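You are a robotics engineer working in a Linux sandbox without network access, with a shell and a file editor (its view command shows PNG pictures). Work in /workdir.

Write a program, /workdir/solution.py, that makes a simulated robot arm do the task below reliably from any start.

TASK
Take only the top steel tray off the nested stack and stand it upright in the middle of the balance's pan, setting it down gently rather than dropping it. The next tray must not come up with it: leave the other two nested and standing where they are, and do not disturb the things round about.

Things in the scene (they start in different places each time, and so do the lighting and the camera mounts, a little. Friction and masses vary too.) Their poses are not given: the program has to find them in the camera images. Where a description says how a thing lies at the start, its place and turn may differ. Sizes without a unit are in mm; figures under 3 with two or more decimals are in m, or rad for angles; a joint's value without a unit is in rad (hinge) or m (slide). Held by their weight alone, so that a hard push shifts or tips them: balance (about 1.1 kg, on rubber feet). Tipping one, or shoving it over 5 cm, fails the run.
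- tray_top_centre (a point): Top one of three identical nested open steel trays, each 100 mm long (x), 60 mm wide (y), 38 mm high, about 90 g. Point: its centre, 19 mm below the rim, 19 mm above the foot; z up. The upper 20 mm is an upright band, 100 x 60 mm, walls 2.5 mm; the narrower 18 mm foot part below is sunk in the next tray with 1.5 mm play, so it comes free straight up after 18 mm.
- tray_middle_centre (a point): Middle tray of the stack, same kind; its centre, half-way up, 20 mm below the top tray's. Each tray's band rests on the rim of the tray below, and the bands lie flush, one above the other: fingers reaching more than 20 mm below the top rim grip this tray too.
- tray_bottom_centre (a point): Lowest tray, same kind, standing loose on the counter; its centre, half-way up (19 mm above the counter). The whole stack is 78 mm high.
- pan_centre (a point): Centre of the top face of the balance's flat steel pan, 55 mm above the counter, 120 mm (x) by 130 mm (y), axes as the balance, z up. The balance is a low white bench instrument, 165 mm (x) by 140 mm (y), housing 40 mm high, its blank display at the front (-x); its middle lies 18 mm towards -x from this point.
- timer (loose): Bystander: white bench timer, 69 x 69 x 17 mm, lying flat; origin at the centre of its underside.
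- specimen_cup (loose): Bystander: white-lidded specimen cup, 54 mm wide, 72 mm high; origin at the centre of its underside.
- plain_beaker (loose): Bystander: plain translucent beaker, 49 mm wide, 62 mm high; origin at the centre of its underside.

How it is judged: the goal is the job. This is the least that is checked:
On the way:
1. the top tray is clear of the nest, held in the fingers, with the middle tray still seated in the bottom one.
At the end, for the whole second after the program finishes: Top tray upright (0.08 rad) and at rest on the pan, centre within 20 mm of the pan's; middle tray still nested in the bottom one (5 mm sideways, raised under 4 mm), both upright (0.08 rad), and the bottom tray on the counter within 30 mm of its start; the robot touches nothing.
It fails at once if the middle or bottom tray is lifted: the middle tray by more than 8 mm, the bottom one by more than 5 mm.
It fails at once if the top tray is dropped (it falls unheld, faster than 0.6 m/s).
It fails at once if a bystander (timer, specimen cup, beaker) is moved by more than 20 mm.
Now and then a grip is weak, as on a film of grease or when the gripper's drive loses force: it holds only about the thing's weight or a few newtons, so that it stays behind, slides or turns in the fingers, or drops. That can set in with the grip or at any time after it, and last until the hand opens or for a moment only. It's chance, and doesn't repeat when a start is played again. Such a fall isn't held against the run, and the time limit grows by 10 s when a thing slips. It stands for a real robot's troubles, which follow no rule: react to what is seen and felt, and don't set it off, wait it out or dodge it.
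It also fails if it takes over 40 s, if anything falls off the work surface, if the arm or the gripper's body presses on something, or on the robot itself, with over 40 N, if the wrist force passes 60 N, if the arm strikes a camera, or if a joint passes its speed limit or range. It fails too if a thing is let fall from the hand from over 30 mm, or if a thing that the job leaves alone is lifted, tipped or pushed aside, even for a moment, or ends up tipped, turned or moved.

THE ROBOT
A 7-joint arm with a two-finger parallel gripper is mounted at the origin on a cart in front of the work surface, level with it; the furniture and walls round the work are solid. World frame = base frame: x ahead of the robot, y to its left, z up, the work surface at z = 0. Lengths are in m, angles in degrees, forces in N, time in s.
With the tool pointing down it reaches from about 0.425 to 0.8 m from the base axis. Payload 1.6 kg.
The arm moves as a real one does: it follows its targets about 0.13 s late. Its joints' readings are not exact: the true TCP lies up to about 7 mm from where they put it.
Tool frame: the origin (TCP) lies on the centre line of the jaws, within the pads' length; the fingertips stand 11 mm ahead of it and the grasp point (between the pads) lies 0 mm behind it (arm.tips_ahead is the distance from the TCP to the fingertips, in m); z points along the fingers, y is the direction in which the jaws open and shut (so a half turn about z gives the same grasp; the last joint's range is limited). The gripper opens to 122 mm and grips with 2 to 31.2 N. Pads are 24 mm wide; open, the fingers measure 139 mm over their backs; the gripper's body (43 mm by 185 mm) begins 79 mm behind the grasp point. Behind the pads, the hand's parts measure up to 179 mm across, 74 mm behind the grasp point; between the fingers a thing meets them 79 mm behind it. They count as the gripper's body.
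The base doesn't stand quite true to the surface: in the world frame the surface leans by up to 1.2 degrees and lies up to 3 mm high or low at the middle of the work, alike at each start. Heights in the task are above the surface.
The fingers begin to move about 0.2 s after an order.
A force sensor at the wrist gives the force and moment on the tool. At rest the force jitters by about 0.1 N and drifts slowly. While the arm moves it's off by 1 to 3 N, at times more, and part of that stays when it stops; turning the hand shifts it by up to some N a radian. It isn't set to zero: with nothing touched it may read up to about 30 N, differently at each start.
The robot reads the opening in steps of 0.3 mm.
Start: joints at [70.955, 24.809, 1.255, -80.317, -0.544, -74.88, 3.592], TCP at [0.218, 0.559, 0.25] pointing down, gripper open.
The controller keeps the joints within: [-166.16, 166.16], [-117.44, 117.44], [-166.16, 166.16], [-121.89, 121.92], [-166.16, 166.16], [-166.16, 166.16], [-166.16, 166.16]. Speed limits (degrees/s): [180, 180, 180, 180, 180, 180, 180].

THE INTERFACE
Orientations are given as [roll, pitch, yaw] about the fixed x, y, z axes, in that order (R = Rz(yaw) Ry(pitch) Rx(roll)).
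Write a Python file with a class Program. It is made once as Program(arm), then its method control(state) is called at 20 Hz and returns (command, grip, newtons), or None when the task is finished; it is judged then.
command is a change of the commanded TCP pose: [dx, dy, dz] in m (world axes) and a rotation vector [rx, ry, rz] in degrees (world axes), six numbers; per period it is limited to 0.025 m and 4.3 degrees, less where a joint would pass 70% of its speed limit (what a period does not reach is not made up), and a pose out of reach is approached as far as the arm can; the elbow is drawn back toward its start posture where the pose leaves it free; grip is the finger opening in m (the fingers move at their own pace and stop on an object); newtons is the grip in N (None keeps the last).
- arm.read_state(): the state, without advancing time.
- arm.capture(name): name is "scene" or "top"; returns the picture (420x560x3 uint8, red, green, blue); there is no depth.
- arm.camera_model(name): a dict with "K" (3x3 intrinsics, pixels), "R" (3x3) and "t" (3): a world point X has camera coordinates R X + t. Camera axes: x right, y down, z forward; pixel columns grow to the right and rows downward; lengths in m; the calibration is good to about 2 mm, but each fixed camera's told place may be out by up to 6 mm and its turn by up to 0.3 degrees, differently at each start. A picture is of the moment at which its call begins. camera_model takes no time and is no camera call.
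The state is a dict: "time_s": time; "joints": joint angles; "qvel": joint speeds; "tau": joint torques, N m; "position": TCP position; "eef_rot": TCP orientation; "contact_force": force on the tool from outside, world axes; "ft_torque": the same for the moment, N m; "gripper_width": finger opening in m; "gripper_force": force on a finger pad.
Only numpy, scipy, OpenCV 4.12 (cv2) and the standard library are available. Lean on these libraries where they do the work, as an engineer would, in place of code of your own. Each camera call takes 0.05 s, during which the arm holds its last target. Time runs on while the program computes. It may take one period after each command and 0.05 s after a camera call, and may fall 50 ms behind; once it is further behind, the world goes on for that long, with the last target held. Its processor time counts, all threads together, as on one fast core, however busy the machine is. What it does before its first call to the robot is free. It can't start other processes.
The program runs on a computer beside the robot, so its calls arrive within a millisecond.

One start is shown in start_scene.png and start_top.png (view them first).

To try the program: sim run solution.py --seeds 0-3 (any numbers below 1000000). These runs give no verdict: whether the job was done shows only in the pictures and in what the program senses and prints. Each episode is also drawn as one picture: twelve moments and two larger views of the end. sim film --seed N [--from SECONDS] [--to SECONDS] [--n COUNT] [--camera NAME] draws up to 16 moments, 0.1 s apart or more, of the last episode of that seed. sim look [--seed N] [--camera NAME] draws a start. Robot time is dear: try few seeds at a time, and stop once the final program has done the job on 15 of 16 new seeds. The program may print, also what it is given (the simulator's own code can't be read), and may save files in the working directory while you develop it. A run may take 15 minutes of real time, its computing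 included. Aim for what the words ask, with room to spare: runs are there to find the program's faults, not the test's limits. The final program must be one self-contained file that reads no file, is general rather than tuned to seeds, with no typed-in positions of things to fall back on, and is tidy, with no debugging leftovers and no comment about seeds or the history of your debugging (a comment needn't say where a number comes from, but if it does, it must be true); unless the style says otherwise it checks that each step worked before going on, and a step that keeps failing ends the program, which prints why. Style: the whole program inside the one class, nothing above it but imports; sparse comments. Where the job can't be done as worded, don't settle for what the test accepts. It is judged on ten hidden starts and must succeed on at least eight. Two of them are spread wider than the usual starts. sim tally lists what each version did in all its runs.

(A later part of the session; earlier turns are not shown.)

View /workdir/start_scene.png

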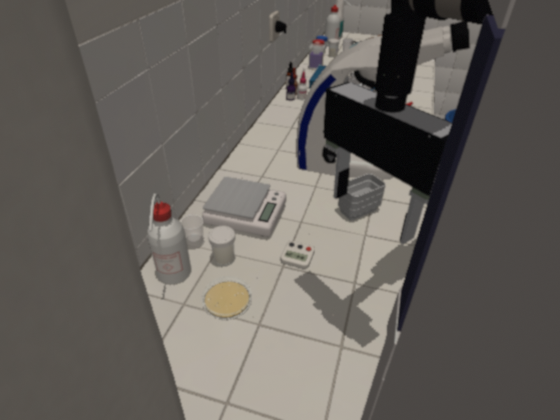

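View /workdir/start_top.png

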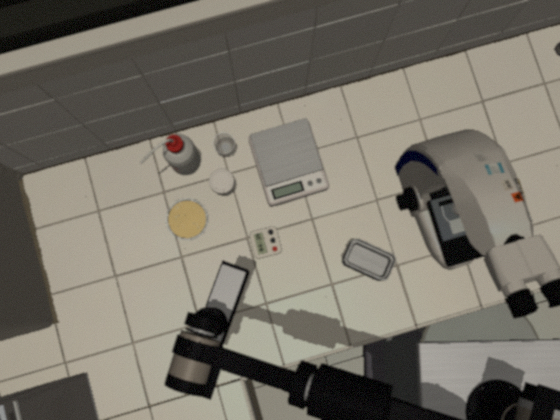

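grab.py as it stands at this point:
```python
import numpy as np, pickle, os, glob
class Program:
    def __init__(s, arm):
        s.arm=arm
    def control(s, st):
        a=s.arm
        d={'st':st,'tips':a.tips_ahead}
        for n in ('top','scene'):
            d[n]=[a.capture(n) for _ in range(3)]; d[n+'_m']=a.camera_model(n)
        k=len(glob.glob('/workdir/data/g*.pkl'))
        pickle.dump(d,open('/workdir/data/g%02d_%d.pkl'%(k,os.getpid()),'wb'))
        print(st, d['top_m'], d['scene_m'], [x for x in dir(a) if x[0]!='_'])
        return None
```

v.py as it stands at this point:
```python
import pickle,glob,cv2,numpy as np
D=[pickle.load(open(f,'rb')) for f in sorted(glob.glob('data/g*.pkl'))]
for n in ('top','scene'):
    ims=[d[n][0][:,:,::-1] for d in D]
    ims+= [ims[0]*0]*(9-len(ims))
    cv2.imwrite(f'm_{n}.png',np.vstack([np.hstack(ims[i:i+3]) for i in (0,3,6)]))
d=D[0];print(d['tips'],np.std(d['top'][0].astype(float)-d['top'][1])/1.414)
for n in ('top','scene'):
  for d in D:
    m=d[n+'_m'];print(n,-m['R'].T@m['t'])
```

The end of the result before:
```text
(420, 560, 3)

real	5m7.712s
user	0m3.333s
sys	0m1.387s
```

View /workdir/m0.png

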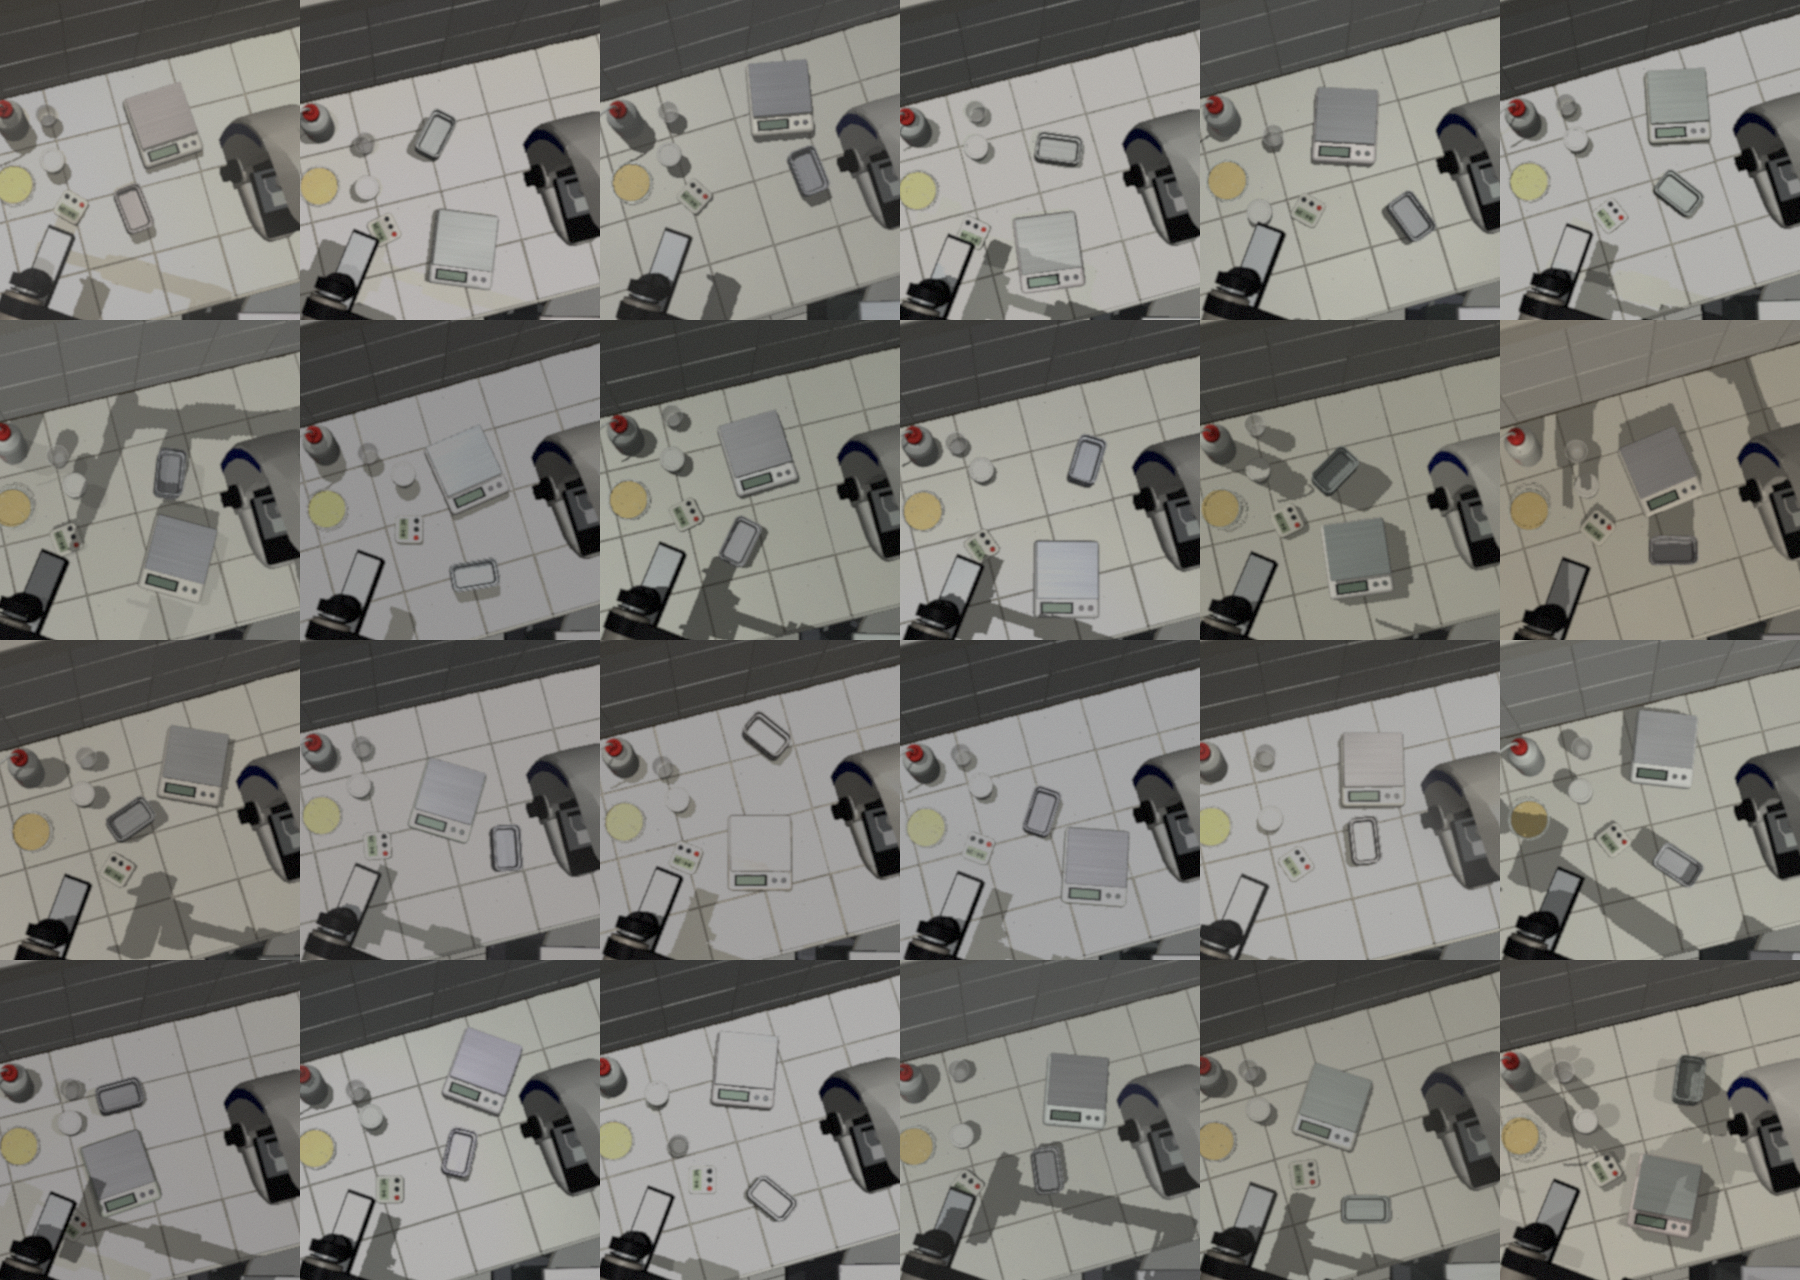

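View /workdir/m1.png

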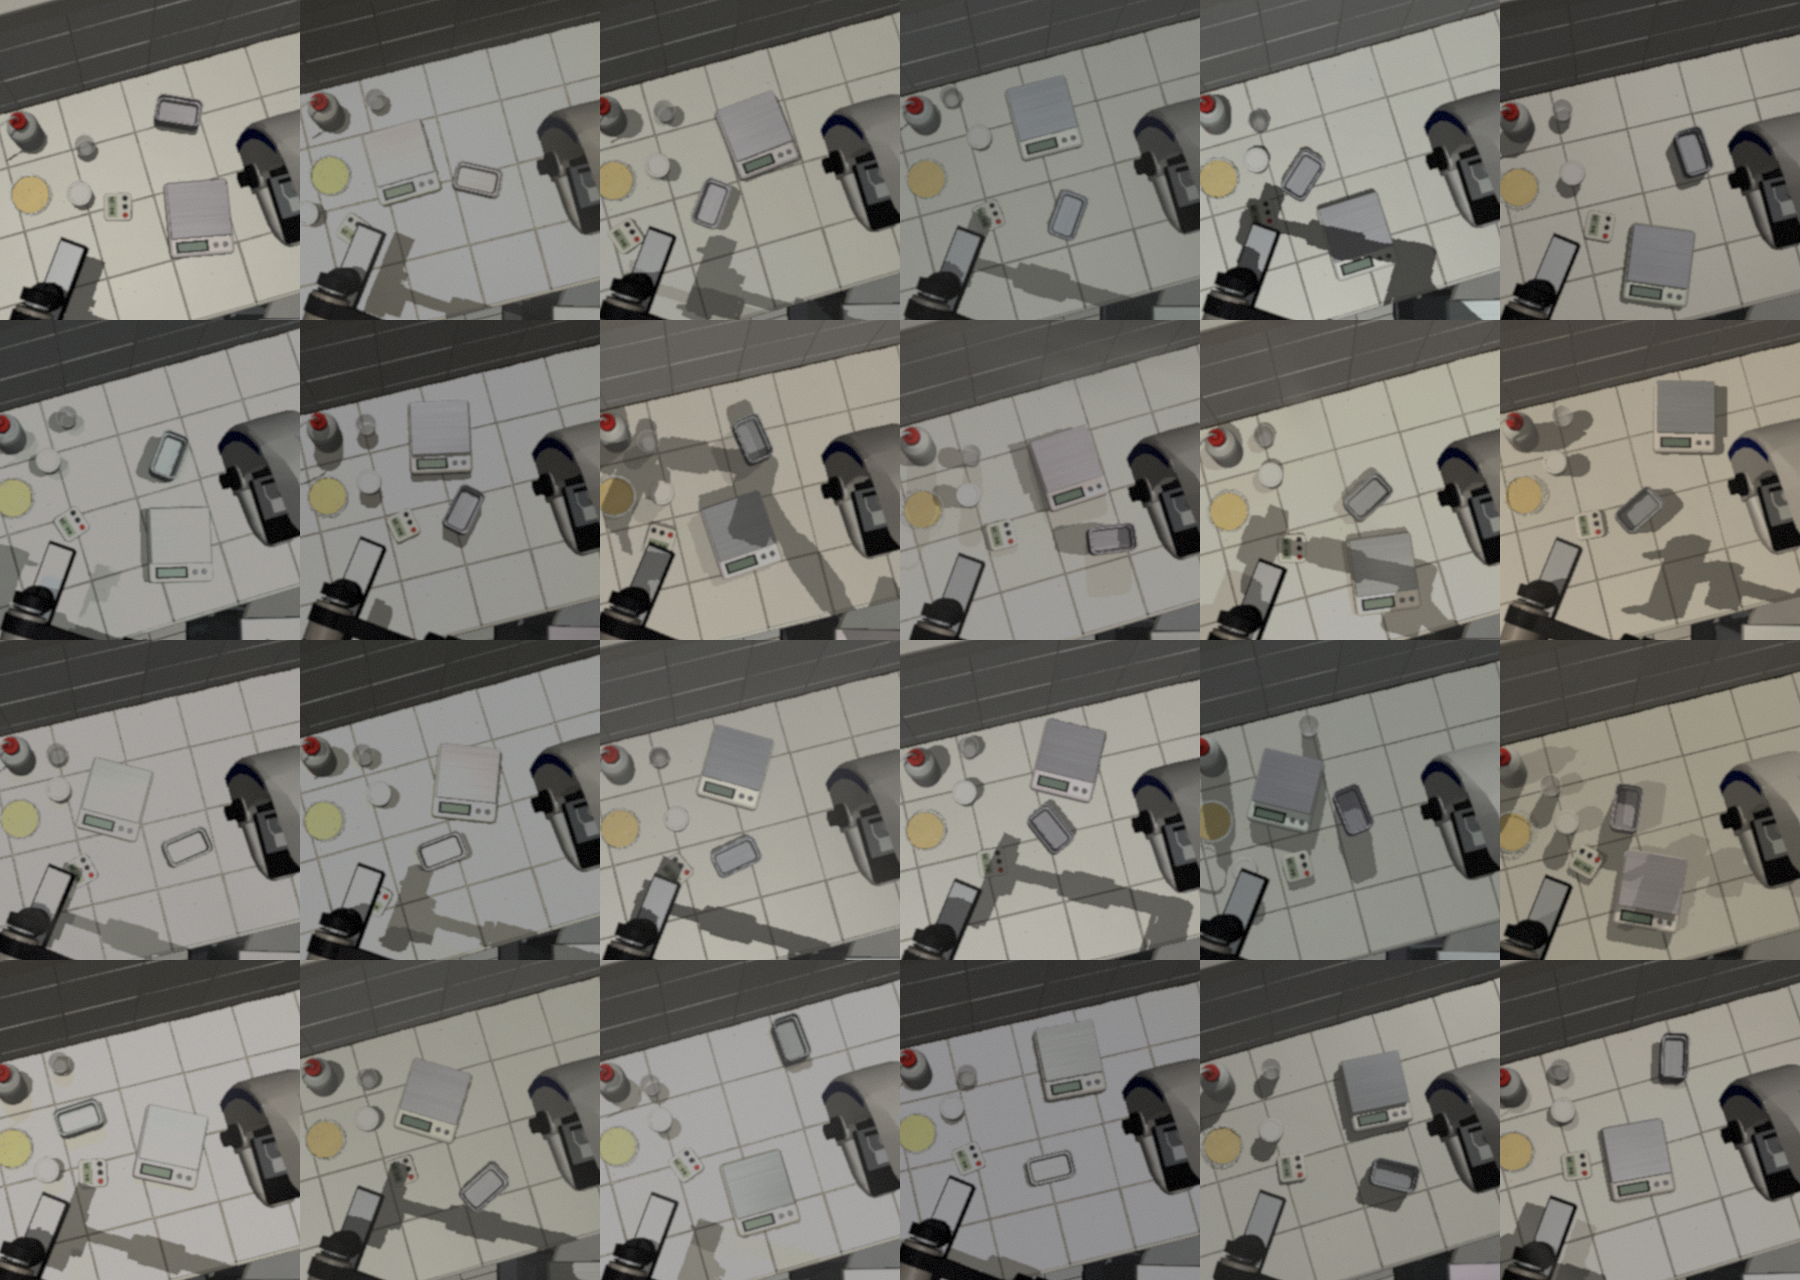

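```bash
cd /workdir; cat > grab.py <<'E'
import numpy as np, pickle, os, time
class Program:
    def __init__(s, arm):
        s.arm=arm; s.g=s.run(); s.log=[]
    def control(s, st):
        s.log.append(st)
        return next(s.g,None)
    def run(s):
        a=s.arm
        for i in range(10): yield [0,0,.014,0,0,0],0.0,10
        for i in range(10): yield [0]*6,0.0,10
        d={'log':s.log}
        for n in ('top','scene'):
            d[n]=[a.capture(n) for _ in range(3)]; d[n+'_m']=a.camera_model(n)
        f='/workdir/data/h%d.pkl'%time.time_ns()
        pickle.dump(d,open(f,'wb')); print(f)
E
sim run grab.py --seeds 106,110,111,123,128,129,132,135,140,141,144,146 | tee o.txt | tail -8
python3 - <<'E'
import re,os,pickle,numpy as np
t=open('/workdir/o.txt').read()
for s,f in re.findall(r'seed (\d+):.*?(/workdir/data/h\d+.pkl)',t,re.S): os.rename(f,f'/workdir/data/s{s}.pkl')
np.set_printoptions(precision=4,suppress=True,linewidth=200)
for s in pickle.load(open('/workdir/data/s106.pkl','rb'))['log']: print(round(s['time_s'],2),s['position'],s['eef_rot'],s['contact_force'],s['gripper_width'])
import glob,cv2
D=[pickle.load(open(f,'rb')) for f in sorted(glob.glob('/workdir/data/s*.pkl'))]
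I=[cv2.resize(d['scene'][0][90:290,170:450,::-1],None,fx=1.6,fy=1.6,interpolation=cv2.INTER_CUBIC) for d in D]
cv2.imwrite('/workdir/m0.png',np.vstack([np.hstack(I[i:i+4]) for i in (0,4,8)]))
E
```

View /workdir/m0.png

```text
seed 129 drawn, picture: /workdir/pics/film_20_129.png
seed 132 drawn, picture: /workdir/pics/film_20_132.png
seed 135 drawn, picture: /workdir/pics/film_20_135.png
seed 140 drawn, picture: /workdir/pics/film_20_140.png
seed 141 drawn, picture: /workdir/pics/film_20_141.png
seed 144 drawn, picture: /workdir/pics/film_20_144.png
seed 146 drawn, picture: /workdir/pics/film_20_146.png
12 run
0.0 [0.2164 0.5571 0.2396] [-179.6068    0.9805   68.5934] [ 0.4415 -1.0003  0.5812] 0.121824
0.05 [0.217  0.5577 0.2415] [-179.6457    0.7255   68.5874] [ 1.0904 -0.114   2.6431] 0.121824
0.1 [0.2166 0.5563 0.2431] [-179.6741    1.1823   68.5953] [ 0.7262 -0.6068  0.4522] 0.121824
0.15 [0.2163 0.5555 0.2483] [-179.7035    1.5944   68.6108] [ 0.3278 -1.7665 -0.8091] 0.121824
0.2 [0.2167 0.5562 0.2598] [-179.7481    1.5287   68.6329] [ 0.2532 -0.8823  1.0645] 0.121824
0.25 [0.2172 0.5572 0.2738] [-179.7687    1.3531   68.6419] [ 0.6923 -0.6902  2.3348] 0.11761200000000001
0.3 [0.2173 0.5578 0.2878] [-179.7658    1.2762   68.6521] [-0.1285 -0.0998  2.5648] 0.109836
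0.35 [0.2173 0.5582 0.3017] [-179.7597    1.2578   68.6745] [ 0.1862 -1.7469  2.3207] 0.100764
0.4 [0.2173 0.5586 0.3157] [-179.7589    1.2381   68.6918] [ 0.5073 -0.5027  1.3913] 0.091044
0.45 [0.2173 0.559  0.3297] [-179.757     1.2279   68.7099] [ 0.5246 -0.7449  1.9115] 0.08132400000000001
0.5 [0.2175 0.5593 0.3438] [-179.7572    1.2144   68.7199] [-0.1966 -2.3395  1.4741] 0.071604
0.55 [0.2176 0.5598 0.3576] [-179.7588    1.1705   68.736 ] [ 0.4032 -0.5053  2.4655] 0.061884
0.6 [0.218  0.5604 0.3688] [-179.771     0.9211   68.7333] [ 1.3367 -1.6956  3.0332] 0.052164
0.65 [0.2181 0.56   0.3747] [-179.7884    0.8871   68.7137] [ 0.8944 -0.9053  2.8518] 0.042120000000000005
0.7 [0.2181 0.5597 0.3773] [-179.8209    0.9228   68.699 ] [ 0.6187 -0.7009  2.1003] 0.0324
0.75 [0.2181 0.5594 0.379 ] [-179.8518    0.9147   68.6977] [ 0.5481 -1.0894  1.9932] 0.022680000000000002
0.8 [0.2181 0.5593 0.381 ] [-179.8812    0.8002   68.6941] [ 0.8337 -0.834   2.4969] 0.012960000000000001
0.85 [0.2182 0.5592 0.3828] [-179.9073    0.6496   68.683 ] [ 0.9956 -0.9274  2.5554] 0.004860000000000001
0.9 [0.2183 0.5591 0.3844] [-179.929     0.5008   68.6713] [ 0.6788 -0.9077  2.5159] 0.0016200000000000001
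0.95 [0.2182 0.559  0.3858] [-179.939     0.3721   68.6724] [ 0.3878 -0.7633  2.175 ] 0.000648
1.0 [0.2182 0.5589 0.3868] [-179.9488    0.2761   68.668 ] [ 0.7304 -0.3797  2.1506] 0.000324
```

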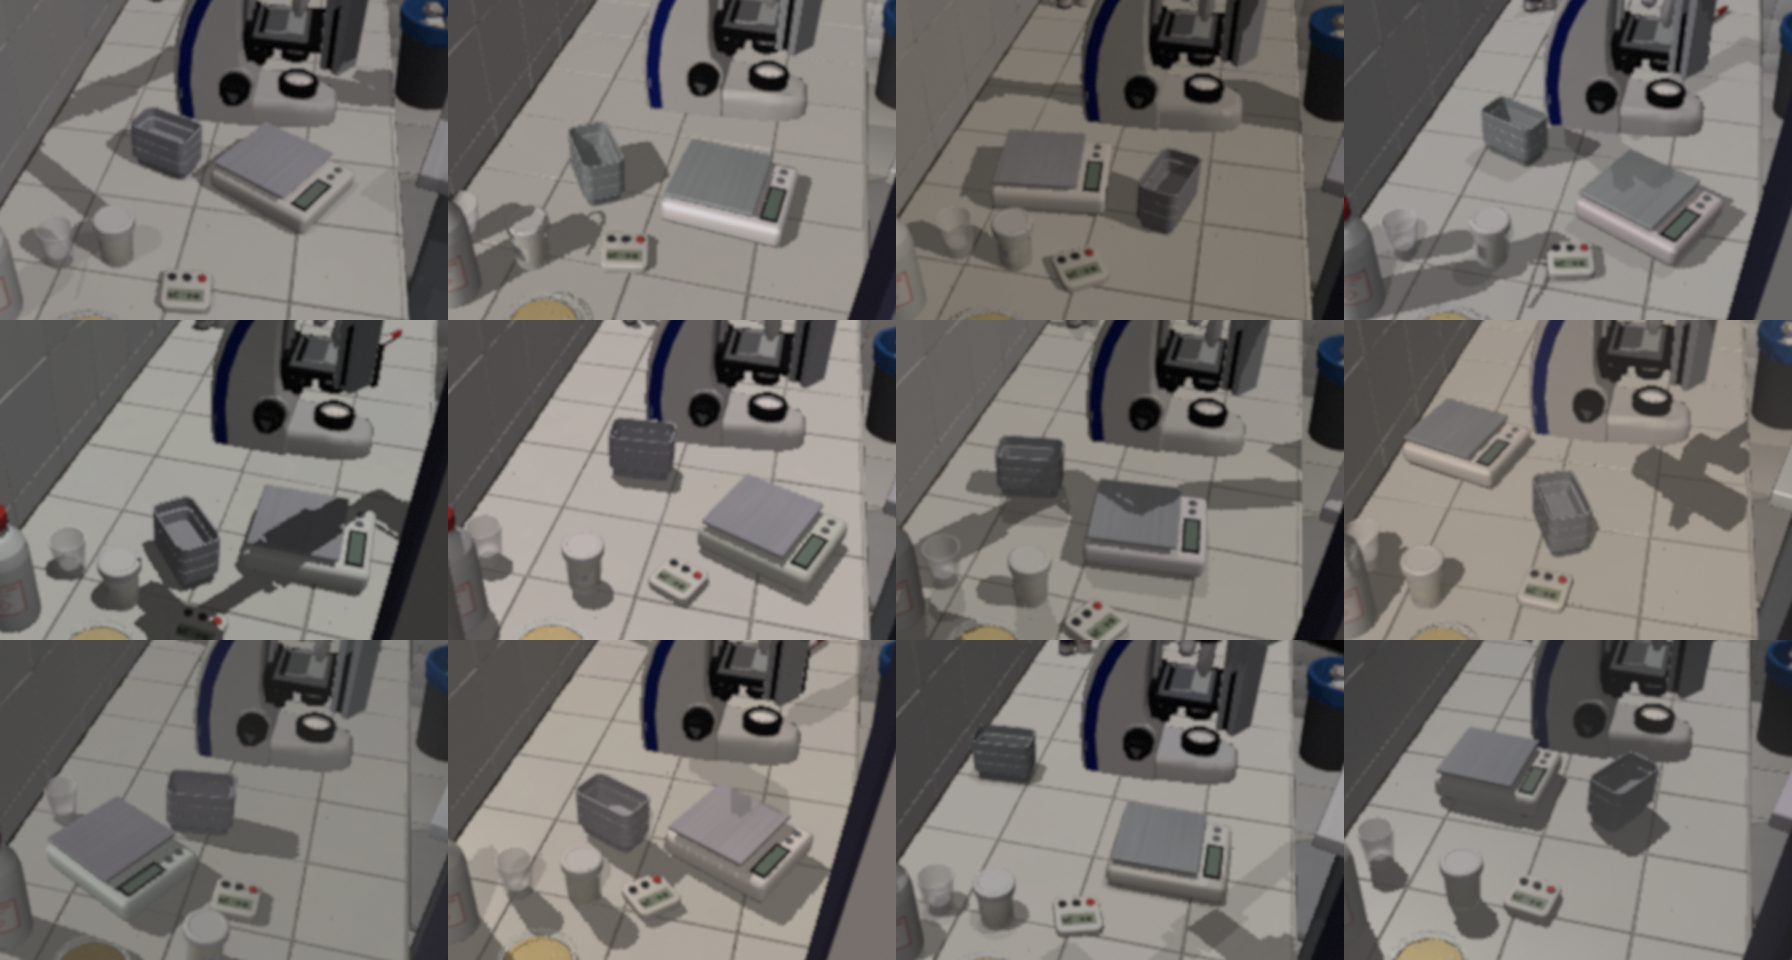

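```bash
cd /workdir; cat > lib.py <<'E'
import pickle,glob,cv2,numpy as np
F=sorted(glob.glob('data/g*.pkl'))+sorted(glob.glob('data/s*.pkl'))
D=[pickle.load(open(f,'rb')) for f in F]
def bp(m,u,v,z):
    C=-m['R'].T@m['t'];d=m['R'].T@np.linalg.inv(m['K'])@[u,v,1];return C+d*(z-C[2])/d[2]
def patch(im,m,z,c,yaw,half,res):
    n=int(round(2*half/res));co,si=np.cos(yaw),np.sin(yaw)
    T=np.array([[co,-si,0,c[0]],[si,co,0,c[1]],[0,0,1,0],[0,0,0,1]])
    A=T@np.array([[res,0,-half],[0,-res,half],[0,0,z],[0,0,1]])
    H=m['K']@np.c_[m['R'],m['t']]@A
    return cv2.warpPerspective(im,H,(n,n),flags=cv2.INTER_CUBIC|cv2.WARP_INVERSE_MAP)
E
python3 -c "
from lib import *
d=D[F.index('data/s129.pkl')]
a=cv2.resize(np.mean(d['top'],0)[100:340,320:560,::-1]*1.3,None,fx=4,fy=4,interpolation=cv2.INTER_CUBIC)
b=cv2.resize(np.mean(d['scene'],0)[0:240,230:470,::-1]*1.3,None,fx=4,fy=4,interpolation=cv2.INTER_CUBIC)
cv2.imwrite('m0.png',np.hstack([a,b]).clip(0,255).astype('u1'))
"
```

View /workdir/m0.png

View /workdir/pics/film_20_129.png

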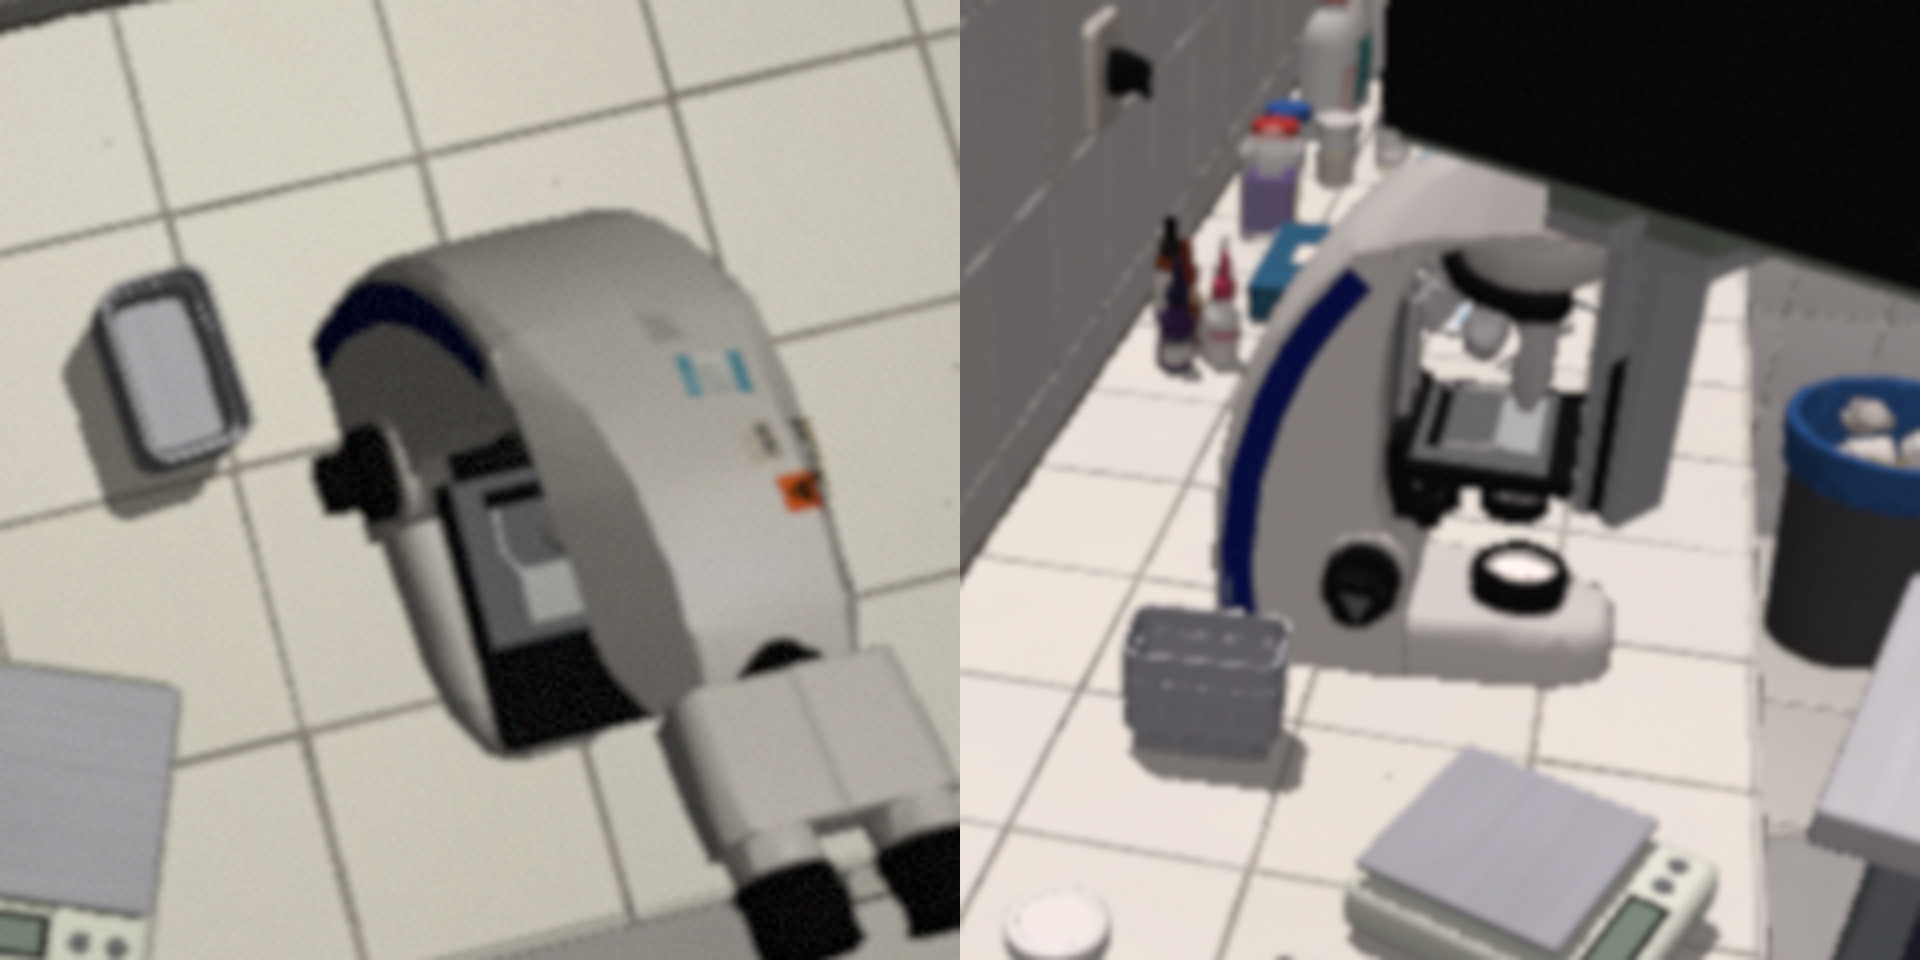

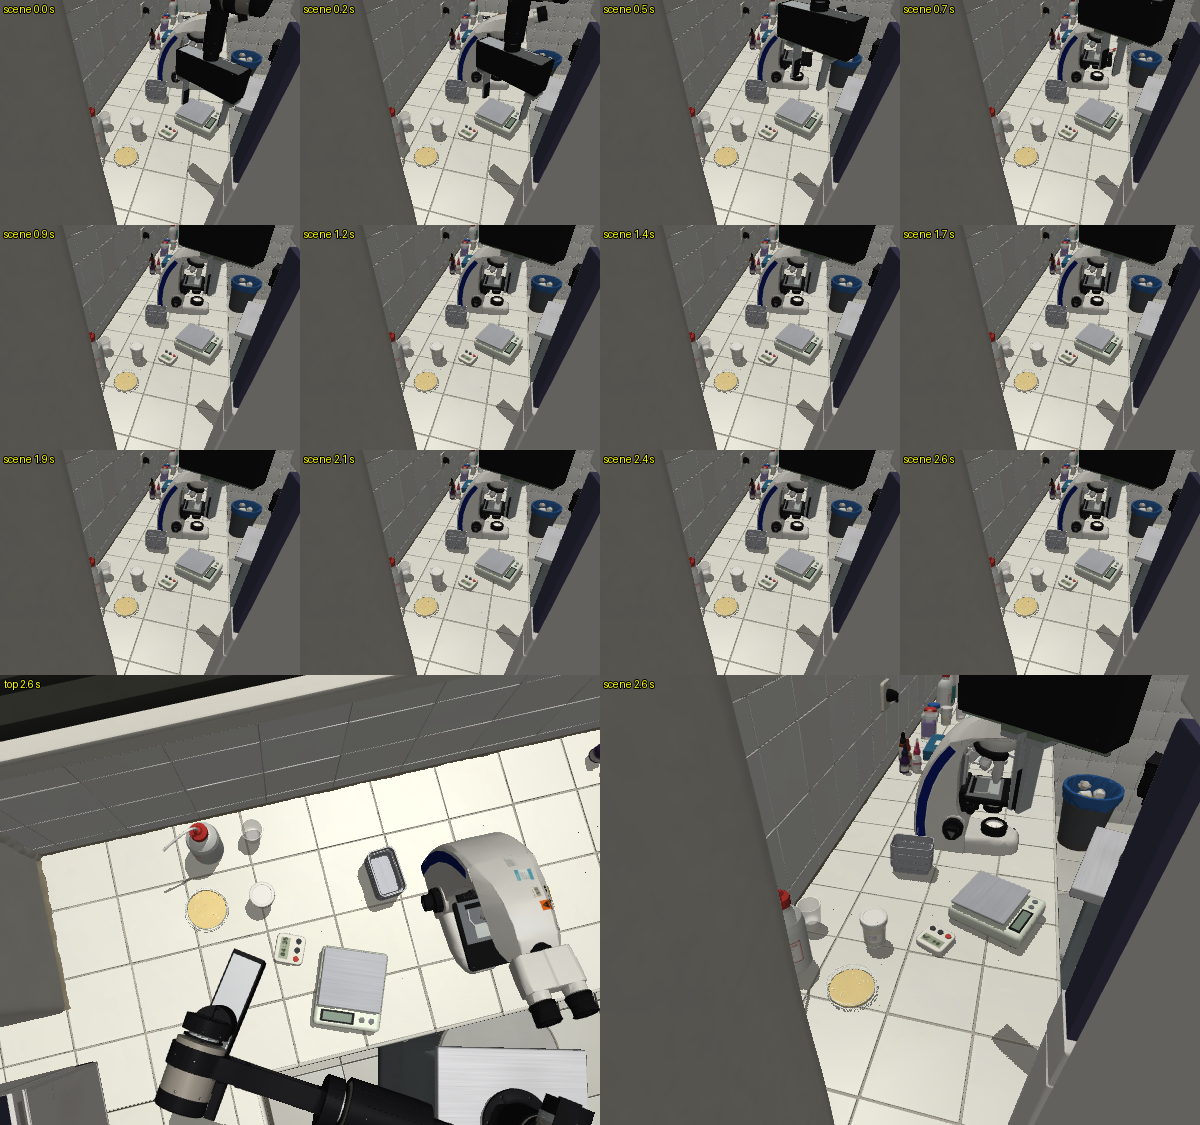

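```bash
cd /workdir; python3 -c "
from lib import *
d=D[F.index('data/s129.pkl')]
P=[d[n+'_m']['K']@np.c_[d[n+'_m']['R'],d[n+'_m']['t']] for n in ('top','scene')]
def tri(a,b):
    X=cv2.triangulatePoints(*P,np.array([320+a[0]/4-.4,100+a[1]/4-.4]),np.array([230+(b[0]-960)/4-.4,b[1]/4-.4]));X=(X[:3]/X[3]).ravel();return X.round(3), (X[:2]@[-.259,.966]).round(3)
print('stripe top',tri((490,365),(1360,278)))
print('knob',tri((320,485),(1355,600)))
print('stage corner',tri((440,492),(1405,475)))
print('tray',tri((178,365),(1207,635)))
for p in [(318,360),(375,530),(440,680)]:
  X=bp(d['top_m'],320+p[0]/4,100+p[1]/4,0);print(X,X[:2]@[-.259,.966])
"
```

```text
stripe top (array([0.472, 0.168, 0.272]), np.float64(0.041))
knob (array([0.443, 0.206, 0.086]), np.float64(0.085))
stage corner (array([0.432, 0.161, 0.154]), np.float64(0.044))
tray (array([0.506, 0.281, 0.083]), np.float64(0.141))
[0.5258588  0.18849561 0.        ] 0.04588932586247474
[0.4301802  0.15659765 0.        ] 0.03985665369256576
[0.34751885 0.12077927 0.        ] 0.026665394361670453
```

```bash
cd /workdir; cat > pv.py <<'E'
from lib import *
import sys
T={0:((327,208),-4),1:((345,243),-15),2:((335,152),11),3:((355,146),-20)}
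ims=[]
for i,(p,yw) in T.items():
    d=D[i];c=bp(d['top_m'],*p,.055);col=[]
    for n in ('top','scene'):
        im=patch(np.mean(d[n],0).astype('f4'),d[n+'_m'],.04,c,np.radians(yw),.11,.0005)[:,:,::-1]*1.3
        im=np.ascontiguousarray(im.clip(0,255).astype('u1'))
        for k in range(0,440,20): cv2.line(im,(k,0),(k,6),(0,0,255));cv2.line(im,(0,k),(6,k),(0,0,255))
        col.append(im)
    im=patch(np.mean(d['top'],0).astype('f4'),d['top_m'],.055,c,np.radians(yw),.11,.0005)[:,:,::-1]*1.3
    col.append(im.clip(0,255).astype('u1'))
    ims.append(np.vstack(col))
cv2.imwrite('m0.png',np.hstack(ims))
E
python3 pv.py
```

View /workdir/m0.png

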